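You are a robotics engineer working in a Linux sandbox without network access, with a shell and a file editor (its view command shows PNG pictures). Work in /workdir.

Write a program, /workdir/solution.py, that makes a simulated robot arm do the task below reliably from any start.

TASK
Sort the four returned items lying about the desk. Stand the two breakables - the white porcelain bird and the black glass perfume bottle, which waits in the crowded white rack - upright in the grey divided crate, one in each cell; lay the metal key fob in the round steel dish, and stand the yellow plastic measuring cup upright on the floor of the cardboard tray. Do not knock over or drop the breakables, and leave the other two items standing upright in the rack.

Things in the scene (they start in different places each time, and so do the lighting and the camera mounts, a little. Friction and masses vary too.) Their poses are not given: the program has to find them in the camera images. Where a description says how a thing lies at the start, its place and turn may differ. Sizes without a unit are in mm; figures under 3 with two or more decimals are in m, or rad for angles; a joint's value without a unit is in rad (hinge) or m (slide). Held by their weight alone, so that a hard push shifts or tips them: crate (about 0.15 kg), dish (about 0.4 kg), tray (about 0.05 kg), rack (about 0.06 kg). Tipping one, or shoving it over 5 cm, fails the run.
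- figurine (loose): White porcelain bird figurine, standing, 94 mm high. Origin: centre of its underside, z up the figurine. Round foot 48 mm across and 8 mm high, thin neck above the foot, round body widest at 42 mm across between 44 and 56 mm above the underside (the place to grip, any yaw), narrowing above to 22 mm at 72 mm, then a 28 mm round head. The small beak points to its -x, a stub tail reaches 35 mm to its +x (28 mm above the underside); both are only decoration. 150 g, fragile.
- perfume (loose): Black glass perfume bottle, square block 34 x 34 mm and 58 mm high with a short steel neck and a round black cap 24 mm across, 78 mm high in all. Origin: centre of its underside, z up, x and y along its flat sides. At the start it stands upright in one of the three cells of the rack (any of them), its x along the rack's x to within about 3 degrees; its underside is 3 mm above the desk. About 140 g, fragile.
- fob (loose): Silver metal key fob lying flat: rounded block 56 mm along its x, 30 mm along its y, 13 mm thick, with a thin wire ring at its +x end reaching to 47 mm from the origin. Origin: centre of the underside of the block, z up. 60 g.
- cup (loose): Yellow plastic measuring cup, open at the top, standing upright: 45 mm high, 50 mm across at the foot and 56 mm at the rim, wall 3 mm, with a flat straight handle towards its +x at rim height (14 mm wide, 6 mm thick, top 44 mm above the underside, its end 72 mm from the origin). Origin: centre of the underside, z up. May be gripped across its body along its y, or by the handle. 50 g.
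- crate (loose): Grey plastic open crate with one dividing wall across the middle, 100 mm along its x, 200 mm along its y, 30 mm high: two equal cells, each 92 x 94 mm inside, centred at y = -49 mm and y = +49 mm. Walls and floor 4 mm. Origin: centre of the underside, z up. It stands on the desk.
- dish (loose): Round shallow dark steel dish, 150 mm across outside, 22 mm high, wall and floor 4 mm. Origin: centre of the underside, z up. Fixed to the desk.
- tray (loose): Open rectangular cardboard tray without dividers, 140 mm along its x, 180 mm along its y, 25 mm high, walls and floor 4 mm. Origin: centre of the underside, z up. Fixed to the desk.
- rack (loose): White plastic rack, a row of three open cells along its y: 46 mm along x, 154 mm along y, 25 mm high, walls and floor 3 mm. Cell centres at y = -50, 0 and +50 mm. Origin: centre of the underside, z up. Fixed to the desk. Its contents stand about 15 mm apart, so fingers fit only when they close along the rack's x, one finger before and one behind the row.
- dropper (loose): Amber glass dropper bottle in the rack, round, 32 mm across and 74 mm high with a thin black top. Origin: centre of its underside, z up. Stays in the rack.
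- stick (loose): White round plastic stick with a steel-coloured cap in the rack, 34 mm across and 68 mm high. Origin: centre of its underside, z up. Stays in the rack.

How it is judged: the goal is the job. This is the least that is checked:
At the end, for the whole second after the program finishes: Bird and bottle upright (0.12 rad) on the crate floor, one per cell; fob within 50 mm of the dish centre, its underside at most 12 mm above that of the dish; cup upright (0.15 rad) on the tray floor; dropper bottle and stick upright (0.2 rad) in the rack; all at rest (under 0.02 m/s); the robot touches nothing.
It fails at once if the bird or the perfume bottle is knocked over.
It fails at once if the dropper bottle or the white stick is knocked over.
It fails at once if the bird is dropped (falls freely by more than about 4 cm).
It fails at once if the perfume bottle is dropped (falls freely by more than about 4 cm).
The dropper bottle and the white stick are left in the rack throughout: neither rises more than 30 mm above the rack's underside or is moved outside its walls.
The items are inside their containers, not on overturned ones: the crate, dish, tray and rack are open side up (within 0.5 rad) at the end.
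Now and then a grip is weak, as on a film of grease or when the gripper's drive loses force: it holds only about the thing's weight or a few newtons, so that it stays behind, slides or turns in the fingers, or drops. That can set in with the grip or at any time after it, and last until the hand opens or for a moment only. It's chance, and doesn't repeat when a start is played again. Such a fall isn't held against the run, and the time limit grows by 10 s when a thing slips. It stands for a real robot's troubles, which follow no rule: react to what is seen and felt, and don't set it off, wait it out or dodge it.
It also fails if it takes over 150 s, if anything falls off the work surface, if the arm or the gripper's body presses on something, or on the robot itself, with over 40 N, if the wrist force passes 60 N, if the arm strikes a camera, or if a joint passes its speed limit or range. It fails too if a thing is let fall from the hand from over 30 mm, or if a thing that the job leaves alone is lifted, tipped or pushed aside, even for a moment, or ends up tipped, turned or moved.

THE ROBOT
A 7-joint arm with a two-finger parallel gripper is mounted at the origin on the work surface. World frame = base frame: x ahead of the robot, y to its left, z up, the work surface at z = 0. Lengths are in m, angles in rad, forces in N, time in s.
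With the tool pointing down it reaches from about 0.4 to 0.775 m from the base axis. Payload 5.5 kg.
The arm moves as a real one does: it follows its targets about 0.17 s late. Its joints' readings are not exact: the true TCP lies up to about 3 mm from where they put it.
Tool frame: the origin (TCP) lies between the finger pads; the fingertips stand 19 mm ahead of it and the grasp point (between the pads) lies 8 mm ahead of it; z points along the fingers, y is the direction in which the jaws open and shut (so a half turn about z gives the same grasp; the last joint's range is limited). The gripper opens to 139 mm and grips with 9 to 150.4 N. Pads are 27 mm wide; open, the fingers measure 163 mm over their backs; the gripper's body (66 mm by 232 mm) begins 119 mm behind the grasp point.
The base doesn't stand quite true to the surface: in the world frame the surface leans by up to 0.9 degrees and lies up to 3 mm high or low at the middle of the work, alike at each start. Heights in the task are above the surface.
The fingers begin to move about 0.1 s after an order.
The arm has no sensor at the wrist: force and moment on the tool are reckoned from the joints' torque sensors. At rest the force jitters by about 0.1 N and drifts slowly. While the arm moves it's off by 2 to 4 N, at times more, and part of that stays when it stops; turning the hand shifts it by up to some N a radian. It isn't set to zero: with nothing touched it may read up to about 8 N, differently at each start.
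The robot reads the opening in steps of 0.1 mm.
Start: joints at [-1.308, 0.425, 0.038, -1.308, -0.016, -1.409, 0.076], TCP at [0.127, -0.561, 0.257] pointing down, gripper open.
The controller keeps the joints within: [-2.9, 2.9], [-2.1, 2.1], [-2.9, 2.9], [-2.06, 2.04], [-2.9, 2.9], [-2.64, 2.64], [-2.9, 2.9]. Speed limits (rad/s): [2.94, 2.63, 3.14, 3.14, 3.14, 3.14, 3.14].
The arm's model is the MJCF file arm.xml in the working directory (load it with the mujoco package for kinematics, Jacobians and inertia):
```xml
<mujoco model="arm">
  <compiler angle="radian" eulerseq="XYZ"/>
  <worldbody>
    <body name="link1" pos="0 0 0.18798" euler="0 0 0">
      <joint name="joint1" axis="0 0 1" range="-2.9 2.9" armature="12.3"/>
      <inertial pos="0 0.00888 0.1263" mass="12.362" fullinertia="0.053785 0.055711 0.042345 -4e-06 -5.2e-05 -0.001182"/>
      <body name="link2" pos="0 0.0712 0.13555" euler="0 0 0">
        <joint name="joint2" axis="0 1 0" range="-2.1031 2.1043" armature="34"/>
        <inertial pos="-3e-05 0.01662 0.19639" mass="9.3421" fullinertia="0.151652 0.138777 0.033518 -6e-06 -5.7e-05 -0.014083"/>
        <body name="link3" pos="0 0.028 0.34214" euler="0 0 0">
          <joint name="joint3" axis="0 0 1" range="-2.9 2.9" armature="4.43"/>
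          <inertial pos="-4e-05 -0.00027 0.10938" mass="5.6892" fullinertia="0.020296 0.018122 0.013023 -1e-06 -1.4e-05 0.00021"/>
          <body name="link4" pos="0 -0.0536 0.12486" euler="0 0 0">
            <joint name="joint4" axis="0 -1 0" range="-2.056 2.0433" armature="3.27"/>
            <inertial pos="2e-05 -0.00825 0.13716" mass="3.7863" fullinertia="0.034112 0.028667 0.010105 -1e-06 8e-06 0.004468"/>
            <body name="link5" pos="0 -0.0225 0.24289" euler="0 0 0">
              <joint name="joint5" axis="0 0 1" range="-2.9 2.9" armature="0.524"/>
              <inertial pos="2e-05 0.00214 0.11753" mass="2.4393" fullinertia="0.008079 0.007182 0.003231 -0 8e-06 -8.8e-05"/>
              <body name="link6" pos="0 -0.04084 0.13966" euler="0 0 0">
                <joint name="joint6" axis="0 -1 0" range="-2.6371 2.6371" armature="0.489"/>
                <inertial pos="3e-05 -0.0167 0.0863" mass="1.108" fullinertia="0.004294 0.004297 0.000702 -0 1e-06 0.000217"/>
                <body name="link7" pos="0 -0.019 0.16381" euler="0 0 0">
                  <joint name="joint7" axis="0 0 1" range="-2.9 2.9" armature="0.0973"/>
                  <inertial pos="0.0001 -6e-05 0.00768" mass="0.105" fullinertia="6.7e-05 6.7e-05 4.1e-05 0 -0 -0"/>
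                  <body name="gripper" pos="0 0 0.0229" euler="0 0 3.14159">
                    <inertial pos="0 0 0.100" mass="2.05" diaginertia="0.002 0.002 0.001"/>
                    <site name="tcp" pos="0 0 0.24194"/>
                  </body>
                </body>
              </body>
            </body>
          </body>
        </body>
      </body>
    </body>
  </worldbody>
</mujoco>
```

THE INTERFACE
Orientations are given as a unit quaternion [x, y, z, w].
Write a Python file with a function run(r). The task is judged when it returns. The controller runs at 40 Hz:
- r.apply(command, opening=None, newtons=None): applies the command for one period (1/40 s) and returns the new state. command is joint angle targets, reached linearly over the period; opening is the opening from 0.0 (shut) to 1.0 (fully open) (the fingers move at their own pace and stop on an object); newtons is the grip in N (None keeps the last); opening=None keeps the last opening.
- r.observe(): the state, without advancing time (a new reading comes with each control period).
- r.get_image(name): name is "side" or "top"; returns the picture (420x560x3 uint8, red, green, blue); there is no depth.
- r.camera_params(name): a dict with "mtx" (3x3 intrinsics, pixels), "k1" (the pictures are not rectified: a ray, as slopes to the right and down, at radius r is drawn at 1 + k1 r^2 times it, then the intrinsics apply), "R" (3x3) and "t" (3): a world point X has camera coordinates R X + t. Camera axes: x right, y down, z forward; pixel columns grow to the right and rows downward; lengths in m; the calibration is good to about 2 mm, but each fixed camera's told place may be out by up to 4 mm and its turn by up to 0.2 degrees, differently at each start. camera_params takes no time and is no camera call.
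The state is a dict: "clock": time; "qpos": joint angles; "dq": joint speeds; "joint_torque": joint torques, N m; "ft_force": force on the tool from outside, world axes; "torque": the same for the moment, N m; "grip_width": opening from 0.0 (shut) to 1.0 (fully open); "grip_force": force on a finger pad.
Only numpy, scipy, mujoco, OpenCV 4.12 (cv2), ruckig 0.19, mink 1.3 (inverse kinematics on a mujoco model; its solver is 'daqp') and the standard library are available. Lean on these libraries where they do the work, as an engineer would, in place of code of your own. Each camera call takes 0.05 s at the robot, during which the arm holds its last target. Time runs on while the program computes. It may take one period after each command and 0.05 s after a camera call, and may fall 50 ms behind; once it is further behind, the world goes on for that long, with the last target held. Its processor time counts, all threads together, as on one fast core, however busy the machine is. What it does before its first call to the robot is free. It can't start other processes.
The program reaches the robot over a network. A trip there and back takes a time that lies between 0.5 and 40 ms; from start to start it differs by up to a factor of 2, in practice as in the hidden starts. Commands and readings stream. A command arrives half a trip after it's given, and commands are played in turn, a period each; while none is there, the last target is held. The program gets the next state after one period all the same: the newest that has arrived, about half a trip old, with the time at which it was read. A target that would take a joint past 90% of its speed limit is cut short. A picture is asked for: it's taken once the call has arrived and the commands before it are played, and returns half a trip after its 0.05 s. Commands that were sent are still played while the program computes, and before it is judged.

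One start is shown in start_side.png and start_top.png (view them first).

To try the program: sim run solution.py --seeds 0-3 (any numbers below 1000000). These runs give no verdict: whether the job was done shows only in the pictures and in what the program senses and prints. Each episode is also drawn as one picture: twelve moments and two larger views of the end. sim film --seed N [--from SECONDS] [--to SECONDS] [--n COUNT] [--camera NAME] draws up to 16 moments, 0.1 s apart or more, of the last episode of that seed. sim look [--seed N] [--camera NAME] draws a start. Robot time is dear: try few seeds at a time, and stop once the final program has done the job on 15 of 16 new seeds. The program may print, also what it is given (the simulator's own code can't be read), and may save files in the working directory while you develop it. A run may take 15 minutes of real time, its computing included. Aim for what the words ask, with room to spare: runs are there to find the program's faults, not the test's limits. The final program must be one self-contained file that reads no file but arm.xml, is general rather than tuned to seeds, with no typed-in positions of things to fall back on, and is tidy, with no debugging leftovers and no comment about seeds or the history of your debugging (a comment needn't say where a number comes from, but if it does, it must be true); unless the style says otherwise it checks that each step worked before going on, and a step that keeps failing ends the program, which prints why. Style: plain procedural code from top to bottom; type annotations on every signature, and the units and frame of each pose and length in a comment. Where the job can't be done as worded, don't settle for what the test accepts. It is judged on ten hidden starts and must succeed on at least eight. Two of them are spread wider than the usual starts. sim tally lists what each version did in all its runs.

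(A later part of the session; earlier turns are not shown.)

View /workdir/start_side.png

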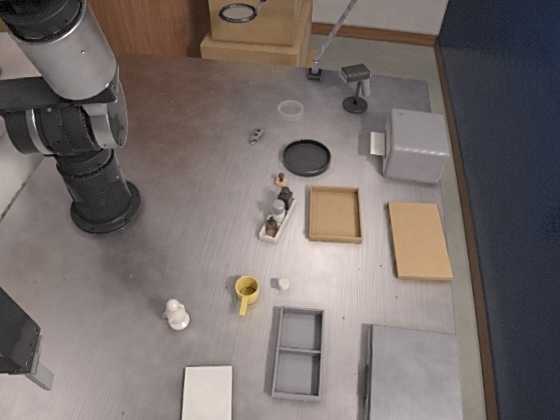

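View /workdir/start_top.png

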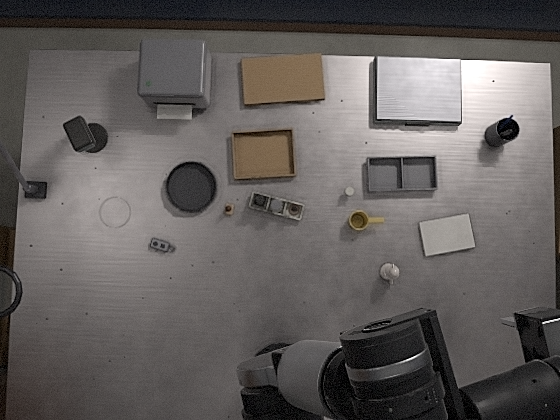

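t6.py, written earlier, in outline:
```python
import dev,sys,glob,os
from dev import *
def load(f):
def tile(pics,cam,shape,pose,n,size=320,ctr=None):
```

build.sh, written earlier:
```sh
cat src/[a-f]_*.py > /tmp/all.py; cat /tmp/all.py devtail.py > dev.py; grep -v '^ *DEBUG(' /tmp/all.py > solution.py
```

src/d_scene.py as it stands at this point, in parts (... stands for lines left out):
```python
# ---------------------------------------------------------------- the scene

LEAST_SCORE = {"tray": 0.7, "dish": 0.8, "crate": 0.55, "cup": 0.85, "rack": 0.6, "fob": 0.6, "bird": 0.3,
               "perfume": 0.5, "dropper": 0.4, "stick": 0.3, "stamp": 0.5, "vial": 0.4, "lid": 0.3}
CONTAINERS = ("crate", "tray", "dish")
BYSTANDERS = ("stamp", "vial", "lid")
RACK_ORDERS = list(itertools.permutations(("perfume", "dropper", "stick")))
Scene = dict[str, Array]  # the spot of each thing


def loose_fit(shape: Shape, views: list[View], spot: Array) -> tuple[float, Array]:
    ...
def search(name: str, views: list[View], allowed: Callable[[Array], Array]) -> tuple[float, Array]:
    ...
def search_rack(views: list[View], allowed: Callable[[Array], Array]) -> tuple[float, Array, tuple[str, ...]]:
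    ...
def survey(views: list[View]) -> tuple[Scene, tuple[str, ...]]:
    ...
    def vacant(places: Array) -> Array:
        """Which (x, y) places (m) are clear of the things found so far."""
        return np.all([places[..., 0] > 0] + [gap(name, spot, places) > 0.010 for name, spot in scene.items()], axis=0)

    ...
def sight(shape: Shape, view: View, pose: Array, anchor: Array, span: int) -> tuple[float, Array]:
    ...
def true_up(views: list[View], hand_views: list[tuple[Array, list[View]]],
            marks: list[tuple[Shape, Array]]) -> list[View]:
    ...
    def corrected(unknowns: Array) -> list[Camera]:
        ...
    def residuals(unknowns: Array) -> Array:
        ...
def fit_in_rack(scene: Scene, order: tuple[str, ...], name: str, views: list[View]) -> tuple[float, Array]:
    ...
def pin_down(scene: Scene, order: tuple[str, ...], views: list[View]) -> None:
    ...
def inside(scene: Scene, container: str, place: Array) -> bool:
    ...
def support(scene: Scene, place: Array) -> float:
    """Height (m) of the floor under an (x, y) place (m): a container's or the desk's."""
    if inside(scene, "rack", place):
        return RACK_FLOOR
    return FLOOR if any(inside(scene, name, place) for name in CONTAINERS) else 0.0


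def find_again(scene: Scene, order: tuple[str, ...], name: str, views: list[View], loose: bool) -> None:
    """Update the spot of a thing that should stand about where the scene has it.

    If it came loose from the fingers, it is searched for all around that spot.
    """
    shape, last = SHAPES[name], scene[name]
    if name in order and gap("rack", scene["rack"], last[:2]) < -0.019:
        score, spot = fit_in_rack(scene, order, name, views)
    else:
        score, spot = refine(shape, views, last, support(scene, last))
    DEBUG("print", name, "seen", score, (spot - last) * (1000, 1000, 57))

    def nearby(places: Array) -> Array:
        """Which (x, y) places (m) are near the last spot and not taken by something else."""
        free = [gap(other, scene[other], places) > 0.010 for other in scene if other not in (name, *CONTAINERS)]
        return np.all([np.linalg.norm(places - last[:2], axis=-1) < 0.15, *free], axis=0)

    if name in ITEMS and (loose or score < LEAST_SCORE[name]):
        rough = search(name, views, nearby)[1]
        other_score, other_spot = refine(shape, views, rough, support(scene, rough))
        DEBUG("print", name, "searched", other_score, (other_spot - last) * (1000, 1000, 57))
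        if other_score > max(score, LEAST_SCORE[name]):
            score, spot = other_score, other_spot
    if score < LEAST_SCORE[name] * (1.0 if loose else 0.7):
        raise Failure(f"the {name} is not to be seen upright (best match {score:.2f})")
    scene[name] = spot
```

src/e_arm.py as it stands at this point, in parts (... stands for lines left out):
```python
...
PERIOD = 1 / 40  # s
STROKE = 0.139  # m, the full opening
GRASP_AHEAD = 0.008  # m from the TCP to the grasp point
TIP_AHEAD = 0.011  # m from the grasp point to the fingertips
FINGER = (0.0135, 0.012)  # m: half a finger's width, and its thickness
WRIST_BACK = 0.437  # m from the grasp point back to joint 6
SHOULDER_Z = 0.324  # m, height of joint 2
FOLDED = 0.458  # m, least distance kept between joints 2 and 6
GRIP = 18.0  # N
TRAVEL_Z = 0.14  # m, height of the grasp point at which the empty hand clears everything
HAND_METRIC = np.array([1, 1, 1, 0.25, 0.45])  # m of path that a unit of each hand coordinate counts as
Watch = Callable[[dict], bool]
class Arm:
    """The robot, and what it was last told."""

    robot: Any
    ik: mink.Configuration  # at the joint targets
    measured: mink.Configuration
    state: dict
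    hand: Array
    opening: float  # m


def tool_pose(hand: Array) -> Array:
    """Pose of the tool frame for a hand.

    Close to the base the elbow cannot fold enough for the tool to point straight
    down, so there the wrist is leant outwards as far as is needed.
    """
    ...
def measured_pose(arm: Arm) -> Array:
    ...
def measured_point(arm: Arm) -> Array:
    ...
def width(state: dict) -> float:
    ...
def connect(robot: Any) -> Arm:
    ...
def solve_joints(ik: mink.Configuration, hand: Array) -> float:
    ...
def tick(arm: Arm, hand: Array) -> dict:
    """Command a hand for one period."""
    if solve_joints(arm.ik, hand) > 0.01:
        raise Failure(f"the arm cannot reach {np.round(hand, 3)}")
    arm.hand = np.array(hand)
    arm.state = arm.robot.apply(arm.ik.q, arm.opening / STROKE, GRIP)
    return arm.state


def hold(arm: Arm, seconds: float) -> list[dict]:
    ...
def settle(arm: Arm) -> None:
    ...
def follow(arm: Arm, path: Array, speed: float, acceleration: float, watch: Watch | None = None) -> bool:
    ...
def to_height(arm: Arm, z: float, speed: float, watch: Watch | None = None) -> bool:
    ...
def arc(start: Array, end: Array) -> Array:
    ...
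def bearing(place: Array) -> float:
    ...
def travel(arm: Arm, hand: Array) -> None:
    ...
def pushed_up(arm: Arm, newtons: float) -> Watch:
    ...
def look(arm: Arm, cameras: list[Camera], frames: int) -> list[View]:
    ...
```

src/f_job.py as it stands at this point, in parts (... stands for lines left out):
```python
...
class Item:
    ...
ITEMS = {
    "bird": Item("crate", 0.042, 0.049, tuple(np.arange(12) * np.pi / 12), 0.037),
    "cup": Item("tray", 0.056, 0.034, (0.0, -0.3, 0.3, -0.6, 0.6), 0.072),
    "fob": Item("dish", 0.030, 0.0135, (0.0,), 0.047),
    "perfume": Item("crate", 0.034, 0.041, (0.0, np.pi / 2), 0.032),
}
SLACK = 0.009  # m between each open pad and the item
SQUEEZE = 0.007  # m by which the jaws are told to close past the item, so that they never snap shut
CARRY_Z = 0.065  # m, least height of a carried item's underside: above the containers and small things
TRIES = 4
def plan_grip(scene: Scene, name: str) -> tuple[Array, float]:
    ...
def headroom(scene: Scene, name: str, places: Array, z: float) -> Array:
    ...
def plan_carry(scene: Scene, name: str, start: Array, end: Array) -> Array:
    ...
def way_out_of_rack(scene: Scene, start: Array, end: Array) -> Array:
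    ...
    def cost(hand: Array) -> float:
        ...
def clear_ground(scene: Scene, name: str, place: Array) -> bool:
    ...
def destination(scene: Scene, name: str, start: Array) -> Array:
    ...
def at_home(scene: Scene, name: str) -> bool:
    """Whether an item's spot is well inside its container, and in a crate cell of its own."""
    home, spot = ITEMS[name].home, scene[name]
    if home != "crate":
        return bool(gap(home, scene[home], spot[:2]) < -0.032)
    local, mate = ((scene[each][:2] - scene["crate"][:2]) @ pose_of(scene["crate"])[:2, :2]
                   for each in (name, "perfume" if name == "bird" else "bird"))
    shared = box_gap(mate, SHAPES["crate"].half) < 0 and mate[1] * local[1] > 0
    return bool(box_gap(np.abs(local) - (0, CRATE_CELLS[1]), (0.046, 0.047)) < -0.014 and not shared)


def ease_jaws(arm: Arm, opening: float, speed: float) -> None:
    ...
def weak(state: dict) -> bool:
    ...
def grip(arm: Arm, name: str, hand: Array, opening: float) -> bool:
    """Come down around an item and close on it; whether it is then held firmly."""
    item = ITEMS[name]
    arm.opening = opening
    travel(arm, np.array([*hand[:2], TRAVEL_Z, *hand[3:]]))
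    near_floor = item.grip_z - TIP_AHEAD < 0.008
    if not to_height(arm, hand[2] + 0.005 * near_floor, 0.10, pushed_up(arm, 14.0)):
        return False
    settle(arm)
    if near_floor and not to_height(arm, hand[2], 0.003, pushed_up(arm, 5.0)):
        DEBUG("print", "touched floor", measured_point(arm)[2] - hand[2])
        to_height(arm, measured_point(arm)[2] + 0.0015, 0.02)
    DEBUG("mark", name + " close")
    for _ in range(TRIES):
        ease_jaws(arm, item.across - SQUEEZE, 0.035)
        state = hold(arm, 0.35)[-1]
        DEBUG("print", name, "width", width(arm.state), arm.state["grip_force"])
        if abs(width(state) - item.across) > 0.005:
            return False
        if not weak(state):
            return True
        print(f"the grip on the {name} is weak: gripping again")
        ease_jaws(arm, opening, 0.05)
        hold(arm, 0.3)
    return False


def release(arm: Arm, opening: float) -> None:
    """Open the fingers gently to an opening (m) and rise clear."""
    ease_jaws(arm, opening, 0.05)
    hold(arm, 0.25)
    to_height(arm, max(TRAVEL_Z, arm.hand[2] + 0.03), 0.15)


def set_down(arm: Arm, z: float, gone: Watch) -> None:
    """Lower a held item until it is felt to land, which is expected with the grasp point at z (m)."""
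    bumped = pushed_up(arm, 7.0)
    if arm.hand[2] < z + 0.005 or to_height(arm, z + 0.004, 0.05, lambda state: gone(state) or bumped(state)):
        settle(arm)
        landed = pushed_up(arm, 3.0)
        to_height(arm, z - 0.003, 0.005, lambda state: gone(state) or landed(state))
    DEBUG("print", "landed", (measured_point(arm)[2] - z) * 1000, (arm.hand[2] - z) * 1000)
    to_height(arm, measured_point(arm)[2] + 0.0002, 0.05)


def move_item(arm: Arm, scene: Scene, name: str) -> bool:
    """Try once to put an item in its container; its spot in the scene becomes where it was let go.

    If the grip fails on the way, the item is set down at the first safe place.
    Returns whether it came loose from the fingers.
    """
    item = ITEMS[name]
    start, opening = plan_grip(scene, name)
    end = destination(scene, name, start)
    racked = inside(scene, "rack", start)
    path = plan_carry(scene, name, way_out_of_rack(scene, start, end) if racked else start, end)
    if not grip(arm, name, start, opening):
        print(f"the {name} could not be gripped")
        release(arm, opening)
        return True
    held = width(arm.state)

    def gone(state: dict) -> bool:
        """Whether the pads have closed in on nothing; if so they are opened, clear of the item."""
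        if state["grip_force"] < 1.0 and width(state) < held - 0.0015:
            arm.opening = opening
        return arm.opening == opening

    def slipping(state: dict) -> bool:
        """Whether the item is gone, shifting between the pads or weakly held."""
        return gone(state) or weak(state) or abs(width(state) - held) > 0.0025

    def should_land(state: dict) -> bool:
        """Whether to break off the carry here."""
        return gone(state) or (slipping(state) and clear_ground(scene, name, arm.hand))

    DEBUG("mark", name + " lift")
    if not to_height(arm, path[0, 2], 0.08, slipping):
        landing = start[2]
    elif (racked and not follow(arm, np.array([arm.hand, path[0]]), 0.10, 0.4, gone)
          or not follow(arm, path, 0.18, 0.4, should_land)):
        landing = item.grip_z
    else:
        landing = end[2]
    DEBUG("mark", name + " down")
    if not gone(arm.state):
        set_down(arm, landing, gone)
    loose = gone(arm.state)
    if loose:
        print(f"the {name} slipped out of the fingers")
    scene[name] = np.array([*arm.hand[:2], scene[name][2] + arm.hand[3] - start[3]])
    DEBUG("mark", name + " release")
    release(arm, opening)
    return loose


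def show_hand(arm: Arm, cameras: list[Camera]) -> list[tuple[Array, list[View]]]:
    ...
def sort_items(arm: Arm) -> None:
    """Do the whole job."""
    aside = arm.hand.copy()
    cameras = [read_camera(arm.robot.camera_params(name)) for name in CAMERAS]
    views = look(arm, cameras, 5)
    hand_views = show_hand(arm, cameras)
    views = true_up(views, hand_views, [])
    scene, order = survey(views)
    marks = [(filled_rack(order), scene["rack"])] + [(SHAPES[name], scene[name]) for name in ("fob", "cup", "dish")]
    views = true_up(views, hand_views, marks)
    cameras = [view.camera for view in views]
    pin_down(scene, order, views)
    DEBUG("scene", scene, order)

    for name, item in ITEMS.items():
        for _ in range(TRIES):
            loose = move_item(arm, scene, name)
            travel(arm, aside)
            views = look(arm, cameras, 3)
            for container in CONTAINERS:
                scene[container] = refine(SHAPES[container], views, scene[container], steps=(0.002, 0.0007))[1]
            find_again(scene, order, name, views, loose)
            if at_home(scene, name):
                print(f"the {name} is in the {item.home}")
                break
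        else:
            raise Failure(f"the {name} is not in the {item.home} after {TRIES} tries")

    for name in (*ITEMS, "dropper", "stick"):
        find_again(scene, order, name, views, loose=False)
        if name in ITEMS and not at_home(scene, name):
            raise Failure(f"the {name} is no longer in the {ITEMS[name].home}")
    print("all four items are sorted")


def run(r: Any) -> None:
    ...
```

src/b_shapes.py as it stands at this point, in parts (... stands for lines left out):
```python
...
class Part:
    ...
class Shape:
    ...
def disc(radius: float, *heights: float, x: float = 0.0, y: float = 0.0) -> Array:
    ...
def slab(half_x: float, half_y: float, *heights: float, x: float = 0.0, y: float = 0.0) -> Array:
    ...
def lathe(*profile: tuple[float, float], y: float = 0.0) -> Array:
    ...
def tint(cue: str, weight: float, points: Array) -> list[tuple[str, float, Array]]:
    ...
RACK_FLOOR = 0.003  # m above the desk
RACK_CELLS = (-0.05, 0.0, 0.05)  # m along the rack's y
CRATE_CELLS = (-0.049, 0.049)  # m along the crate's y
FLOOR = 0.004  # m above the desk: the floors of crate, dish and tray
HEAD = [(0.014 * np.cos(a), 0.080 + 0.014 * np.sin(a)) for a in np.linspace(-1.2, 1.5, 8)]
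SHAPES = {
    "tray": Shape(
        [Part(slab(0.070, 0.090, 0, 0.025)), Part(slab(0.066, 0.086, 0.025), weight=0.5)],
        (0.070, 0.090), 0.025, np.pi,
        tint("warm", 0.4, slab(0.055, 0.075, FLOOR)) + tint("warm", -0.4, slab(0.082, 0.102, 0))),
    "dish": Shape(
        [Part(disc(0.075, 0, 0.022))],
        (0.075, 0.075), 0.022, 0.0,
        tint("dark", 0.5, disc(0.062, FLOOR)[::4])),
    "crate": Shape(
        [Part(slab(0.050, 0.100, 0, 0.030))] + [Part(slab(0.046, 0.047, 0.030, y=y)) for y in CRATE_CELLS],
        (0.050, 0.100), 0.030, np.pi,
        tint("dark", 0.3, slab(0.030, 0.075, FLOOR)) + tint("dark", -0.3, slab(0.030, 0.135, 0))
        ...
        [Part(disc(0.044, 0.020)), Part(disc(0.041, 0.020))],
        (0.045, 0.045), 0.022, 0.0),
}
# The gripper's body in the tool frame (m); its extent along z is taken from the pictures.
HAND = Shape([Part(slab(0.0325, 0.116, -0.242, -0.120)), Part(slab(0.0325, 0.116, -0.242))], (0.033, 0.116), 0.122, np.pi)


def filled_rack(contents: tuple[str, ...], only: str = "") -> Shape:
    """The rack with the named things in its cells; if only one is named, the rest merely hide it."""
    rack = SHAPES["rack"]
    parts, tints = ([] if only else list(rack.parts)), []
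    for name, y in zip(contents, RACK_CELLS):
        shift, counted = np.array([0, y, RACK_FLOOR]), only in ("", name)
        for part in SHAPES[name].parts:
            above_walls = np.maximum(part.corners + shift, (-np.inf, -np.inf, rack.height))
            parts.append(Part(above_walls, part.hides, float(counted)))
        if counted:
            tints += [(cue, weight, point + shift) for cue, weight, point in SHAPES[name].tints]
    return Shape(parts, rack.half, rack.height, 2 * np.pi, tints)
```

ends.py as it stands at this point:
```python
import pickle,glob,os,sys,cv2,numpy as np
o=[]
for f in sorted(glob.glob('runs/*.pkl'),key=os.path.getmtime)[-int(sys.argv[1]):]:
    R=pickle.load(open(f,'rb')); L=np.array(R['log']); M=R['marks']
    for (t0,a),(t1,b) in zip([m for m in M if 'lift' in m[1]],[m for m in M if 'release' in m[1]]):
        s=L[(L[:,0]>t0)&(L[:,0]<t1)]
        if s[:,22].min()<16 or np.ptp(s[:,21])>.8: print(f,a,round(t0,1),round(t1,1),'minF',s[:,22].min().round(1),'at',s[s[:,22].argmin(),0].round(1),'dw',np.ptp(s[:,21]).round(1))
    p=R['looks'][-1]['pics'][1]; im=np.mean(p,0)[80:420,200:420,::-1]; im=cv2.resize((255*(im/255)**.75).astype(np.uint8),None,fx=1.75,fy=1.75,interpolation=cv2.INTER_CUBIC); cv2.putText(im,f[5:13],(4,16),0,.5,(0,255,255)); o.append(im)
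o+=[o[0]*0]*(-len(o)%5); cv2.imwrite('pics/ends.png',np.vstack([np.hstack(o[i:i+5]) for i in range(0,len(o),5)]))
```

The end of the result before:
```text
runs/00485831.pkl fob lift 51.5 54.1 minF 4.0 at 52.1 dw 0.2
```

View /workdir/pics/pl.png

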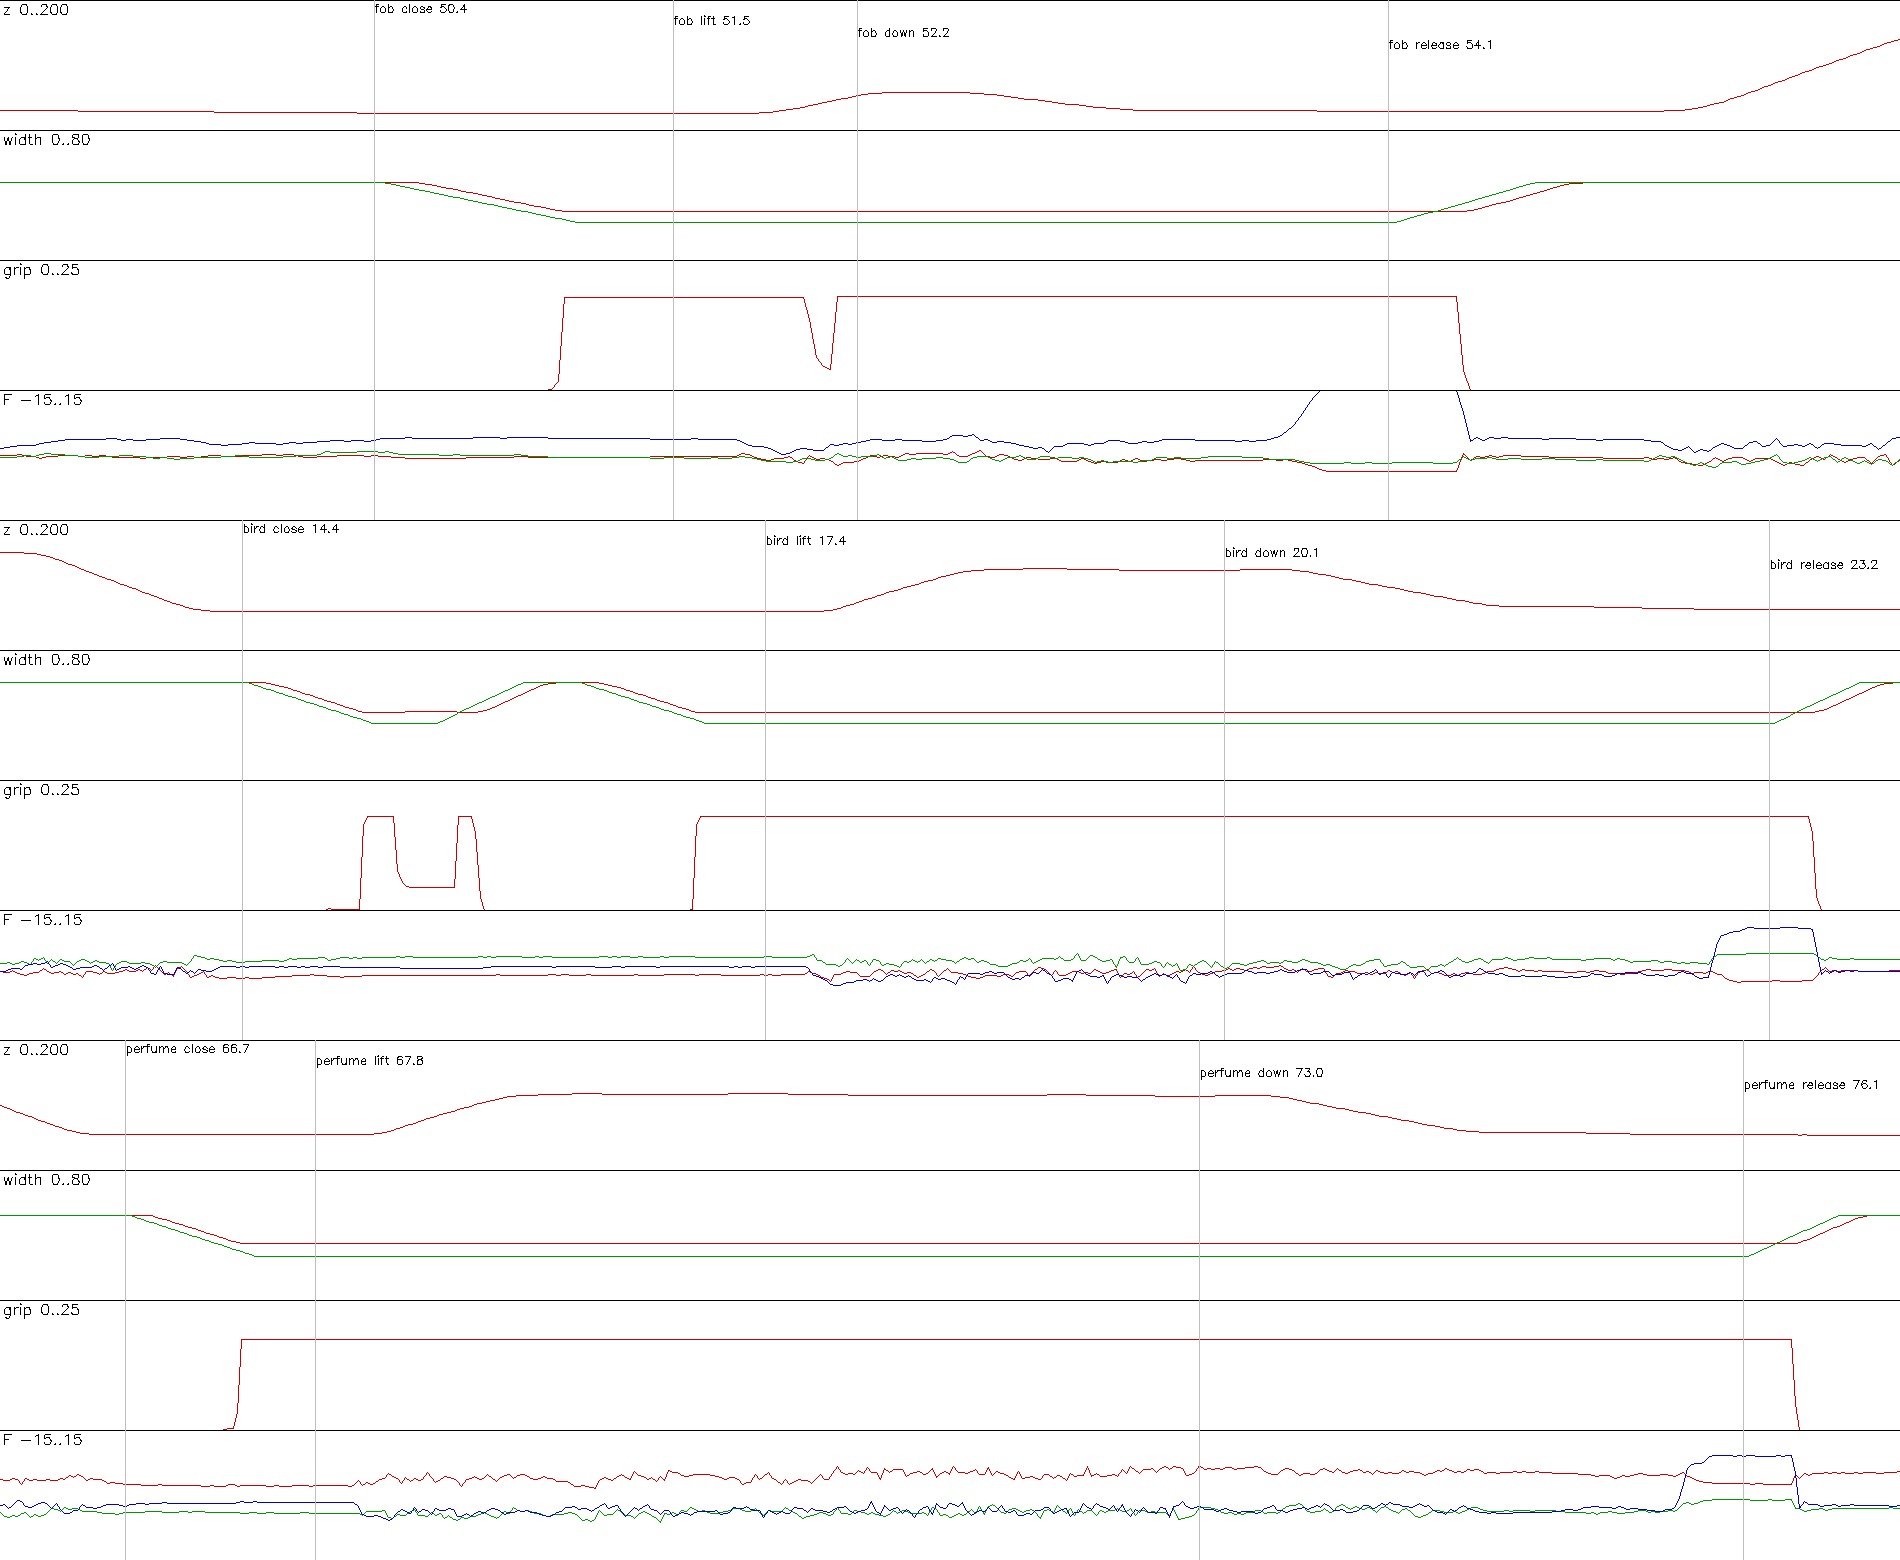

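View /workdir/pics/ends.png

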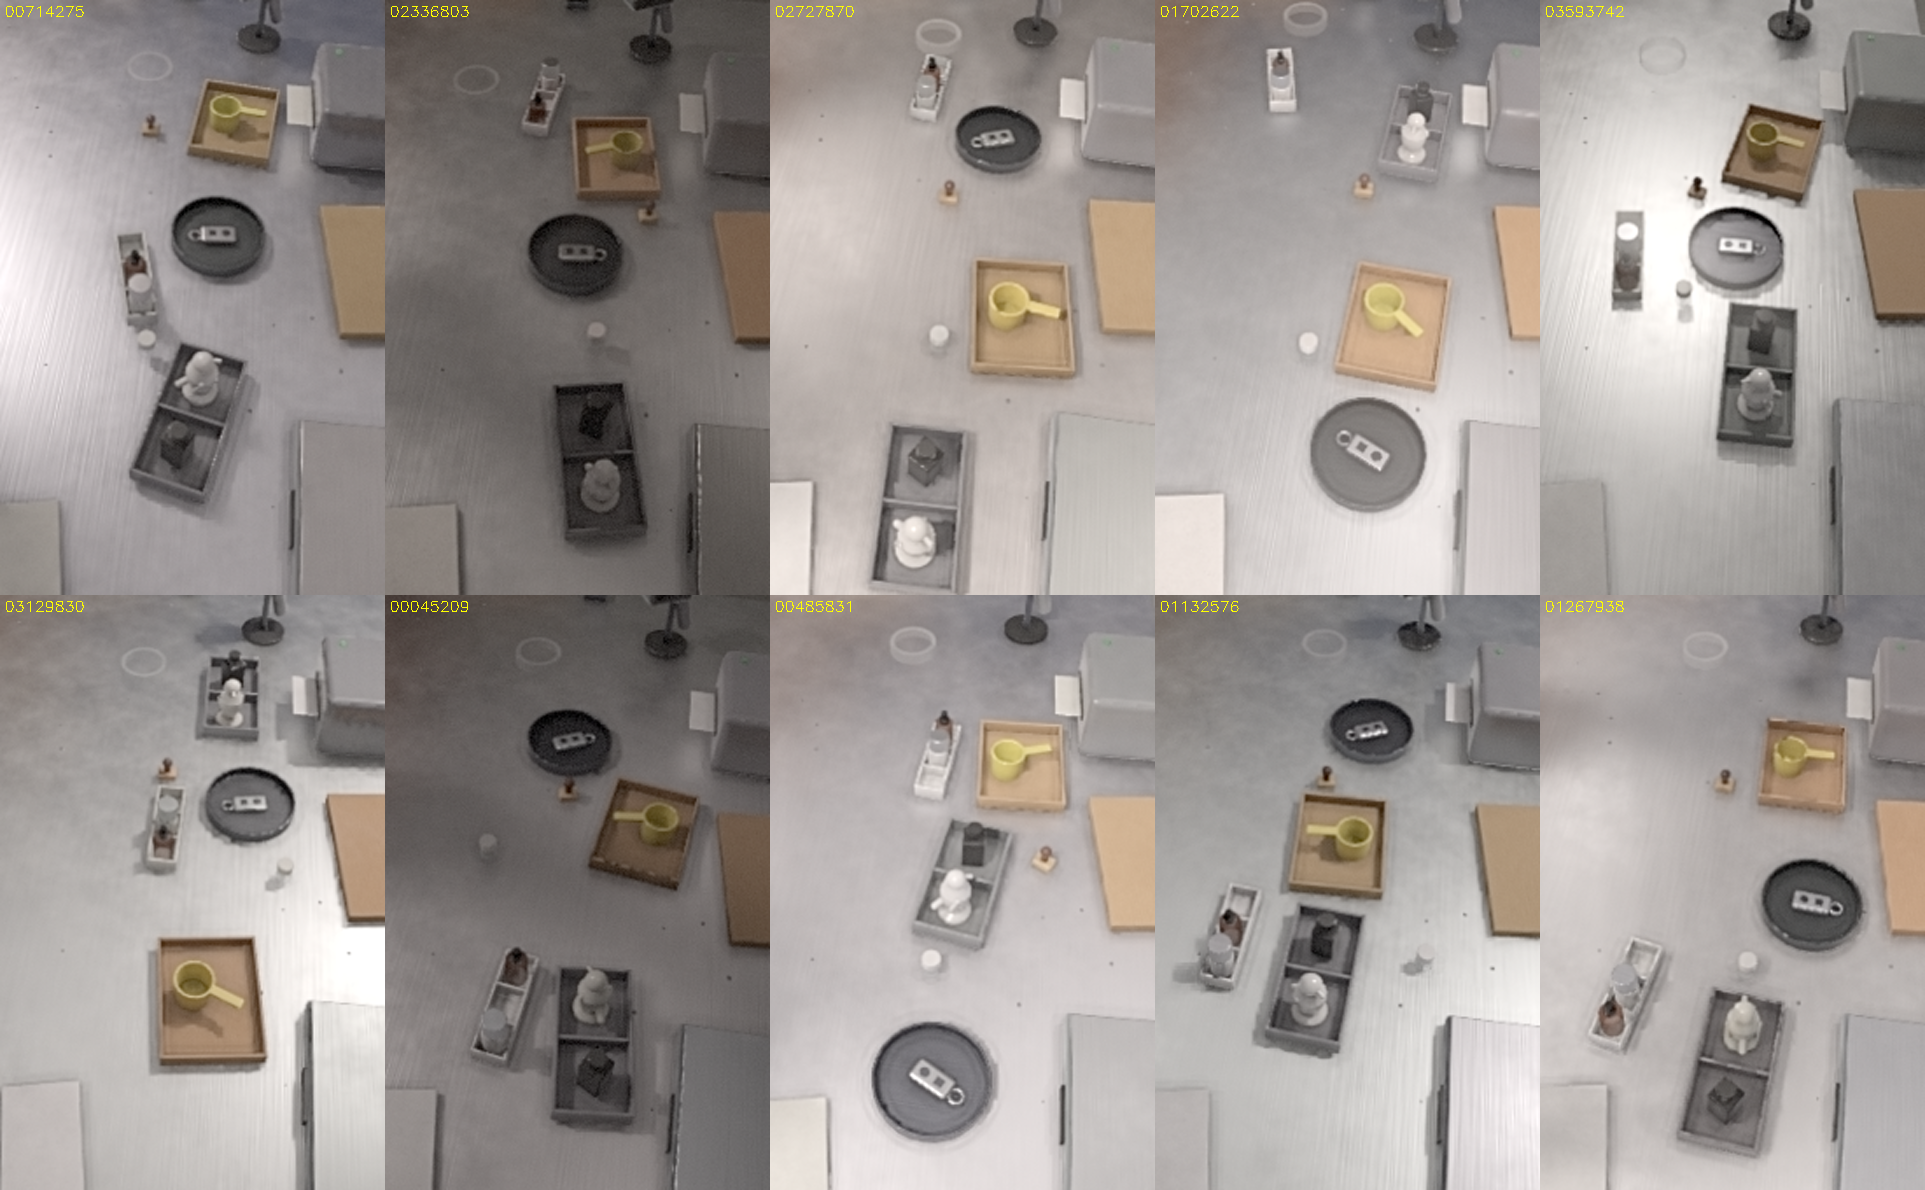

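```bash
cd /workdir; python - <<'E'
def sub(f,a,b):
    s=open(f).read(); assert s.count(a)==1,(f,a); open(f,'w').write(s.replace(a,b))
f='src/d_scene.py'
sub(f,'"stamp": 0.5, "vial": 0.4, "lid": 0.3','"stamp": 0.55, "vial": 0.5, "lid": 0.45')
sub(f,'''        """Which (x, y) places (m) are clear of the things found so far."""
        return np.all([places[..., 0] > 0] + [gap(name, spot, places) > 0.010 for name, spot in scene.items()], axis=0)
''','''        """At which (x, y) places (m) the thing looked for would be clear of those found so far."""
        clear = np.ones(places.shape[:-1], bool)
        for other, taken in scene.items():
            clear &= gap(other, taken, places) > 0.7 * min(SHAPES[name].half)
        return clear
''')
f='src/e_arm.py'
sub(f,"    opening: float  # m\n","    opening: float  # m\n    least_force: float = 0.0  # N, the least that the pads have pressed since the last grip\n")
sub(f,"    return arm.state\n",'    arm.least_force = min(arm.least_force, arm.state["grip_force"])\n    return arm.state\n')
f='src/f_job.py'
s=open(f).read(); a=s.index("def weak(");b=s.index("def grip(")
s=s[:a]+s[b:]
a=s.index("def set_down");b=s.index("def move_item")
s=s[:a]+'''def set_down(arm: Arm, z: float, gone: Watch) -> None:
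    """Lower a held item until it is felt to land, which is expected with the grasp point at z (m).

    If the pads' force has wavered, the item may have slid down and will land early,
    so the slow part of the way starts higher.
    """
    bumped = pushed_up(arm, 7.0)

    def wavered(state: dict) -> bool:
        """Whether the pads' force has dipped, or something was touched."""
        return arm.least_force < 0.9 * GRIP or bumped(state)

    if arm.hand[2] > z + 0.030:
        to_height(arm, z + (0.025 if wavered(arm.state) else 0.004), 0.05, gone if wavered(arm.state) else wavered)
    settle(arm)
    if not gone(arm.state) and not bumped(arm.state):
        landed = pushed_up(arm, 3.5)
        to_height(arm, z - 0.003, 0.007, lambda state: gone(state) or landed(state))
    DEBUG("print", "landed", (measured_point(arm)[2] - z) * 1000, (arm.hand[2] - z) * 1000)
    to_height(arm, measured_point(arm)[2] + 0.0004, 0.05)


'''+s[b:]
open(f,'w').write(s)
sub(f,'''        if not weak(state):
            return True''','''        if state["grip_force"] > WEAK:
            arm.least_force = state["grip_force"]
            return True''')
sub(f,'''shifting between the pads or weakly held."""
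        return gone(state) or weak(state) or''','''has shifted between the pads or has been weakly held."""
        return gone(state) or arm.least_force < WEAK or''')
sub(f,"SLACK = ","WEAK = 0.5 * GRIP  # N on a pad, below which a grip is not trusted\nSLACK = ")
sub(f,"(0.046, 0.047)) < -0.014 and not shared)","(0.046, 0.047)) < 0.004 - SHAPES[name].half[0]\n                and not shared)")
sub(f,'''    if loose:
        print(f"the {name} slipped out of the fingers")
''','''    if slipping(arm.state):
        print(f"the {name} slipped out of the fingers" if loose else f"the grip on the {name} faltered")
''')
sub(f,'''    Returns whether it came loose from the fingers.''','''    Returns whether it came loose from the fingers or was never held.''')
E
sh build.sh; cat dev.py - > inject.py <<'E'

_D=DEBUG; F=dict(t=None,done=set())
def DEBUG(kind,*a):
    _D(kind,*a)
    if kind=='mark' and a[0].endswith('lift') and a[0] not in F['done']:
        F['done'].add(a[0]); F['t']=_R[0].observe()['clock']+{'b':2.2,'c':2.4,'f':2.4,'p':3.6}[a[0][0]]; print('inject at',F['t'])
_ap=_W.apply
def ap(s,q,o=None,n=None):
    t=s.r.observe()['clock']
    if F['t'] and 0<t-F['t']<.15: o=o+.009/.139
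    return _ap(s,q,o,n)
_W.apply=ap
E
sim run inject.py --seeds 100-101 | grep -vE "cal |printed"
```

```text
seed 100: stopped at 24.65 s: the force at the wrist passed 60 N (24.65 s, 2.15 s of it while the program computed)
  peaks (forces smoothed over 0.04 s; joint_speed as a share of its limit): {'wrist_N': 62.7, 'joint_speed': 0.47}
    tag 00714275
    10.3 ('stick', 'dropper', 'perfume') []
    10.3 bird room 0.03 opening 0.06 [0.435  0.214  0.049  0.5236 0.    ]
    14.1 bird width 0.0414 18.0
    inject at 16.325
    the bird slipped out of the fingers
    20.6 bird seen -0.0432 [-8.8  3.2  0. ]
    20.9 bird searched 0.3391 [ -9.9739 -31.8585  20.3943]
    20.9 bird room 0.0218 opening 0.06 [0.531  0.0346 0.049  0.5236 0.    ]
seed 101: ran (117.42 s, 2.97 s of it while the program computed)
  peaks (forces smoothed over 0.04 s; joint_speed as a share of its limit): {'wrist_N': 18.86, 'joint_speed': 0.47}
    tag 02727870
    10.2 ('perfume', 'dropper', 'stick') []
    10.2 bird room 0.03 opening 0.06 [0.5045 0.2144 0.049  0.5236 0.    ]
    14.0 bird width 0.0415 18.0001
    inject at 16.2417
    the bird slipped out of the fingers
    20.4 bird seen 0.0961 [ 6.4 -2.6  0. ]
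    20.6 bird searched 0.5941 [-5.5543 29.5555 17.7494]
    20.6 bird room 0.03 opening 0.06 [0.4861 0.0894 0.049  0.2618 0.    ]
    25.8 bird width 0.042 2.713
    the grip on the bird is weak: gripping again
    27.8 bird width 0.0415 17.9999
    35.8 landed 0.2819 -0.918
    40.2 bird seen 0.689 [1.  1.6 0. ]
    the bird is in the crate
    40.2 cup room 0.03 opening 0.074 [ 0.4996 -0.1512  0.034   0.1565  0.    ]
    45.2 cup width 0.0558 17.9049
    inject at 47.6333
    the cup slipped out of the fingers
    51.8 cup seen 1.1823 [-8.8    8.    -4.275]
    52.0 cup searched 1.6987 [-18.2067   9.2219 354.2094]
    the cup is in the tray
    52.0 fob room 0.03 opening 0.048 [ 0.42   -0.172   0.0135 -1.2343  0.    ]
    58.8 fob width 0.0299 17.9871
    inject at 61.1583
    the fob slipped out of the fingers
    65.2 fob seen 1.0437 [ 8.     -5.     -2.6022]
    65.4 fob searched 1.0382 [ 10.7276  -6.7183 179.0806]
    65.4 fob room 0.03 opening 0.048 [ 0.5252 -0.0578  0.0135 -0.6985  0.    ]
    72.4 fob width 0.0299 17.9994
    79.4 landed 0.0847 -1.268
    85.0 fob seen 1.3179 [0.4    0.4    1.8587]
    the fob is in the dish
    85.0 perfume room 0.024 opening 0.052 [0.5003 0.4119 0.044  1.5112 0.    ]
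    91.0 perfume width 0.0342 17.8736
    inject at 94.57499999999999
    the perfume slipped out of the fingers
    99.2 perfume seen 0.1154 [ 3.     -1.     20.1176]
    99.3 perfume searched 0.5643 [-35.0069   2.9456 -67.0151]
    99.3 perfume room 0.03 opening 0.052 [ 0.4995  0.179   0.041  -0.3053  0.    ]
    104.6 perfume width 0.0336 17.9941
    111.7 landed 4.7509 4.0
    116.1 perfume seen 0.7315 [-5.6     8.     -2.0118]
    the perfume is in the crate
    116.1 bird seen 0.6551 [-1.4  2.6  0. ]
    116.1 cup seen 1.7153 [ 0.4    -0.6     1.1875]
    stopped: the cup is no longer in the tray
seed 100 drawn, picture: /workdir/pics/film_46_100.png
seed 101 drawn, picture: /workdir/pics/film_46_101.png
2 run
```

```bash
cd /workdir; cat > lk.py <<'E'
import pickle,sys,cv2,numpy as np
from t6 import *
rows=[]
for a in sys.argv[1:]:
    tag,i,x,y=a.split(':'); l=pickle.load(open(f'runs/{tag}.pkl','rb'))['looks'][int(i)]
    rows.append(np.vstack([tile(l['pics'][k],Camera(*l['cams'][k]),Shape([Part(disc(.001,0))],(0,0),.05,0),pose_of([float(x),float(y),0]),90,470) for k in (0,1)]))
cv2.imwrite('pics/z.png',np.hstack(rows))
E
python lk.py 00714275:5:.531:.035 02727870:7:.62:-.05 02727870:-2:.5:.18 02727870:-1:.6:-.33
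```

View /workdir/pics/z.png

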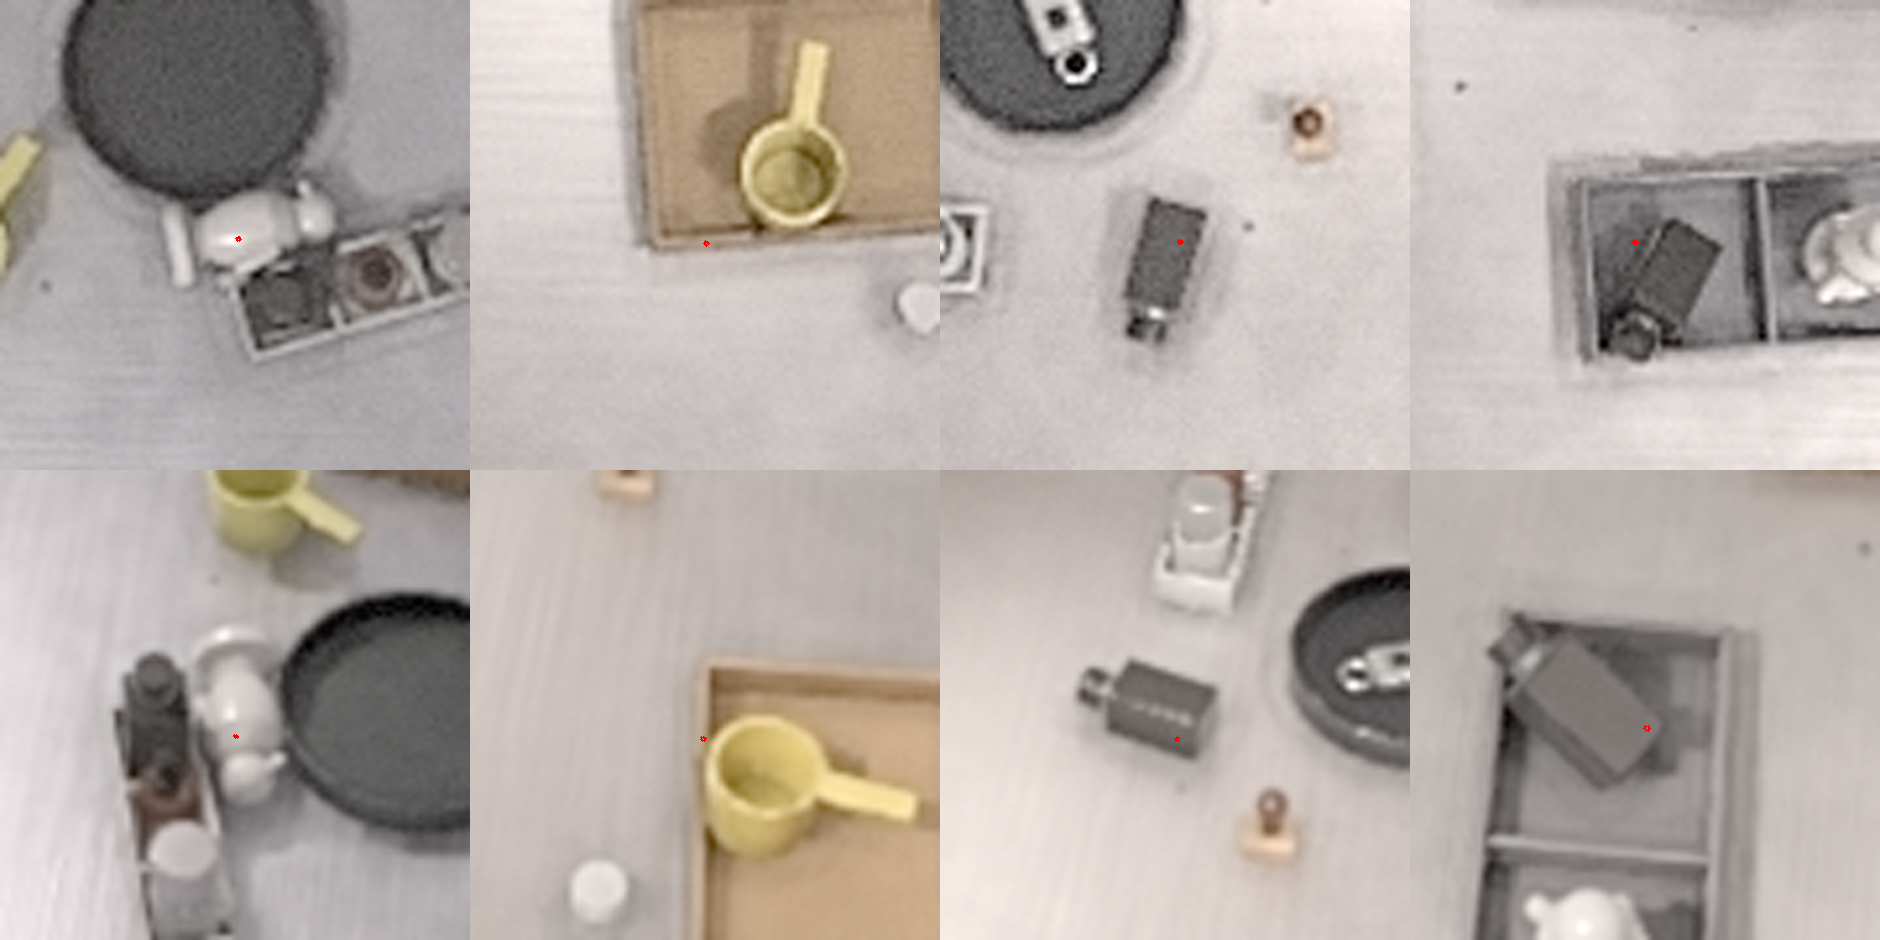

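```bash
cd /workdir; python - <<'E'
def sub(f,a,b):
    s=open(f).read(); assert s.count(a)==1,(f,a); open(f,'w').write(s.replace(a,b))
f='src/b_shapes.py'
sub(f,'def filled_rack(','''def toppled(shape: Shape) -> Shape:
    """A shape lying on its side along x, its middle above the origin."""
    fall = rigid(np.array([0, np.pi / 2, 0]), np.array([-shape.height / 2, 0, shape.half[0]]))
    parts = [Part(transform(fall, part.corners), part.hides, part.weight) for part in shape.parts]
    tints = [(cue, weight, transform(fall, point)) for cue, weight, point in shape.tints]
    return Shape(parts, (shape.height / 2, shape.half[1]), 2 * shape.half[0], 2 * np.pi, tints)


def filled_rack(''')
f='src/d_scene.py'
s=open(f).read(); a=s.index("def find_again")
s=s[:a]+'''def find_again(scene: Scene, order: tuple[str, ...], name: str, views: list[View], doubtful: bool) -> None:
    """Update the spot of a thing that should stand about where the scene has it.

    A doubtful item is searched for all around that spot, both standing and lying.
    """
    shape, last = SHAPES[name], scene[name]
    if name in order and gap("rack", scene["rack"], last[:2]) < -0.019:
        score, spot = fit_in_rack(scene, order, name, views)
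    else:
        score, spot = refine(shape, views, last, support(scene, last))
    DEBUG("print", name, "seen", score, (spot - last) * (1000, 1000, 57))

    def nearby(places: Array) -> Array:
        """Which (x, y) places (m) are near the last spot and not taken by something else."""
        free = [gap(other, scene[other], places) > 0.010 for other in scene if other not in (name, *CONTAINERS, "rack")]
        return np.all([np.linalg.norm(places - last[:2], axis=-1) < 0.15, *free], axis=0)

    if doubtful:
        rough = search(name, views, nearby)[1]
        score, spot = max((score, spot), refine(shape, views, rough, support(scene, rough)), key=lambda fit: fit[0])
        DEBUG("print", name, "searched", score, (spot - last) * (1000, 1000, 57))
    if doubtful and name != "fob":
        lying = toppled(shape)
        fits = [refine(lying, views, each, support(scene, each)) for each in candidates(lying, views[0], nearby, 4)]
        DEBUG("print", name, "lying", [fit[0] for fit in fits])
        if any(lying_score > score for lying_score, _ in fits):
            raise Failure(f"the {name} has fallen over")
    if score < LEAST_SCORE[name] * (1.2 if doubtful else 0.7):
        raise Failure(f"the {name} is not to be seen upright (best match {score:.2f})")
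    scene[name] = spot


'''
open(f,'w').write(s)
f='src/f_job.py'
sub(f,"spot[:2]) < -0.032)",'spot[:2]) < (-0.030 if home == "dish" else -0.026))')
sub(f,'''    loose = gone(arm.state)
    if slipping(arm.state):
        print(f"the {name} slipped out of the fingers" if loose else''','''    troubled = slipping(arm.state)
    if troubled:
        print(f"the {name} slipped out of the fingers" if gone(arm.state) else''')
sub(f,"    return loose\n","    return not troubled\n")
sub(f,"        release(arm, opening)\n        return True","        release(arm, opening)\n        return False")
sub(f,"Returns whether it came loose from the fingers or was never held.","Returns whether it was held firmly all the way.")
sub(f,"loose = move_item(","firm = move_item(")
sub(f,"views, loose)","views, doubtful=not firm)")
sub(f,"loose=False","doubtful=False")
E
sh build.sh; cat > t7.py <<'E'
import dev,glob
from t6 import *
def test(tag,i,name,xy,upd={}):
    R=pickle.load(open(f'runs/{tag}.pkl','rb')); l=R['looks'][i]; V=[make_view(Camera(*c),p) for c,p in zip(l['cams'],l['pics'])]
    sc=dict(R['scene']); sc.update(upd)
    if xy is not None: sc[name]=np.array(xy)
    t=time.process_time()
    try: find_again(sc,R['order'],name,V,True); print('  OK',name,round(time.process_time()-t,2))
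    except Failure as e: print('  FAIL',e)
test('00714275',5,'bird',[.541,.066,0]); test('02727870',-2,'perfume',[.534,.176,0]); test('02727870',5,'bird',[.49,.06,0]); test('02727870',7,'cup',[.63,-.06,0]); test('02727870',-1,'perfume',[.6,-.35,0])
print('--- upright controls')
for f in sorted(glob.glob('runs/*.pkl')):
    tag=f[5:13]
    if tag in('00714275','02727870'): continue
    out=[]
    dev.DEBUG=lambda k,*a: out.append(f'{a[0]} {a[1]} {np.max(a[2]):.2f}') if a[1]!='seen' else 0
    R=pickle.load(open(f,'rb')); l=R['looks'][-1]; V=[make_view(Camera(*c),p) for c,p in zip(l['cams'],l['pics'])]
    V0=[make_view(Camera(*c),p) for c,p in zip(l['cams'],R['looks'][0]['pics'])]
    for n in ('bird','cup','perfume'):
        try: find_again(dict(R['scene']),R['order'],n,V0,True)
        except Failure as e: out.append('FAIL '+str(e))
    sc=dict(R['scene'])
    for n in ('bird','cup','perfume'):
        sc[n]=np.r_[sc[ITEMS[n].home][:2],0]
        try: find_again(sc,R['order'],n,V,True)
        except Failure as e: out.append('FAIL '+str(e))
    print(tag,' | '.join(out).replace('searched','up').replace('perfume','p').replace('bird','b'))
E
python t7.py
```

```text
0.0 bird seen -0.0365 [-8.8  8.8  0. ]
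0.0 bird searched 0.3391 [-10.  -31.4   0. ]
0.0 bird lying [0.6771 0.2375 0.1155 0.2323]
  FAIL the bird has fallen over
0.0 perfume seen 0.1461 [ 7.     -1.      5.0294]
0.0 perfume searched 0.5418 [47.2    48.     13.3806]
0.0 perfume lying [1.0929 0.6221 0.5675 0.5317]
  FAIL the perfume has fallen over
0.0 bird seen 0.1068 [ 8. -3.  0.]
0.0 bird searched 0.5941 [-3.9 29.4  0. ]
0.0 bird lying [0.1789 0.2264 0.2041 0.2005]
  OK bird 0.82
0.0 cup seen 0.4521 [ 8.    -2.8    5.225]
0.0 cup searched 1.6987 [ 21.     -31.9    345.7593]
0.0 cup lying [1.1638 0.9542 0.8487 1.0119]
  OK cup 0.69
0.0 perfume seen 0.4186 [  6.      -7.     -13.0765]
0.0 perfume searched 0.732 [-18.4     10.      56.5401]
0.0 perfume lying [0.6934 0.6234 0.753  0.8577]
  FAIL the perfume has fallen over
--- upright controls
00045209 b up 0.42 | b lying 0.25 | cup up 1.63 | cup lying 1.12 | p up 0.88 | p lying 0.70 | b up 0.73 | b lying 0.30 | cup up 1.73 | cup lying 1.25 | p up 0.85 | p lying 0.70
00131355 b up 0.60 | b lying 0.41 | cup up 1.46 | cup lying 1.17 | p up 1.00 | p lying 0.70 | b up 0.46 | b lying 0.26 | cup up 1.62 | cup lying 1.17 | p up 0.93 | p lying 0.76
00485831 b up 0.48 | b lying 0.19 | cup up 1.70 | cup lying 1.07 | p up 0.92 | p lying 0.62 | b up 0.68 | b lying 0.31 | cup up 1.72 | cup lying 1.32 | p up 1.01 | p lying 0.85
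01132576 b up 0.43 | b lying 0.37 | cup up 1.54 | cup lying 1.24 | p up 1.05 | p lying 0.66 | b up 0.69 | b lying 0.29 | cup up 1.63 | cup lying 1.02 | p up 0.70 | p lying 0.73 | FAIL the p has fallen over
01138383 b up 0.39 | b lying 0.21 | cup up 1.59 | cup lying 1.07 | p up 0.88 | p lying 0.76 | b up 0.67 | b lying 0.31 | cup up 1.59 | cup lying 1.02 | p up 0.80 | p lying 0.63
01267938 b up 0.41 | b lying 0.23 | cup up 1.53 | cup lying 1.19 | p up 0.93 | p lying 0.64 | b up 0.64 | b lying 0.31 | cup up 1.67 | cup lying 1.29 | p up 0.95 | p lying 0.71
01702622 b up 0.69 | b lying 0.28 | cup up 1.73 | cup lying 1.16 | p up 0.81 | p lying 0.74 | b up 0.93 | b lying 0.29 | cup up 1.74 | cup lying 1.16 | p up 0.74 | p lying 0.40
02336803 b up 0.40 | b lying 0.33 | cup up 1.53 | cup lying 1.03 | p up 0.83 | p lying 0.57 | b up 0.74 | b lying 0.33 | cup up 1.56 | cup lying 0.93 | p up 0.67 | p lying 0.69 | FAIL the p has fallen over
03129830 b up 0.29 | b lying 0.22 | FAIL the b is not to be seen upright (best match 0.29) | cup up 1.60 | cup lying 0.94 | p up 0.83 | p lying 0.51 | b up 0.49 | b lying 0.39 | cup up 1.66 | cup lying 1.07 | p up 0.77 | p lying 0.55
03199001 b up 0.59 | b lying 0.24 | cup up 1.59 | cup lying 1.27 | p up 0.77 | p lying 0.66 | b up 0.77 | b lying 0.31 | cup up 1.69 | cup lying 1.12 | p up 0.87 | p lying 0.66
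03593742 b up 0.60 | b lying 0.27 | cup up 1.53 | cup lying 1.15 | p up 0.91 | p lying 0.79 | b up 0.74 | b lying 0.37 | cup up 1.53 | cup lying 1.15 | p up 0.90 | p lying 0.81
```

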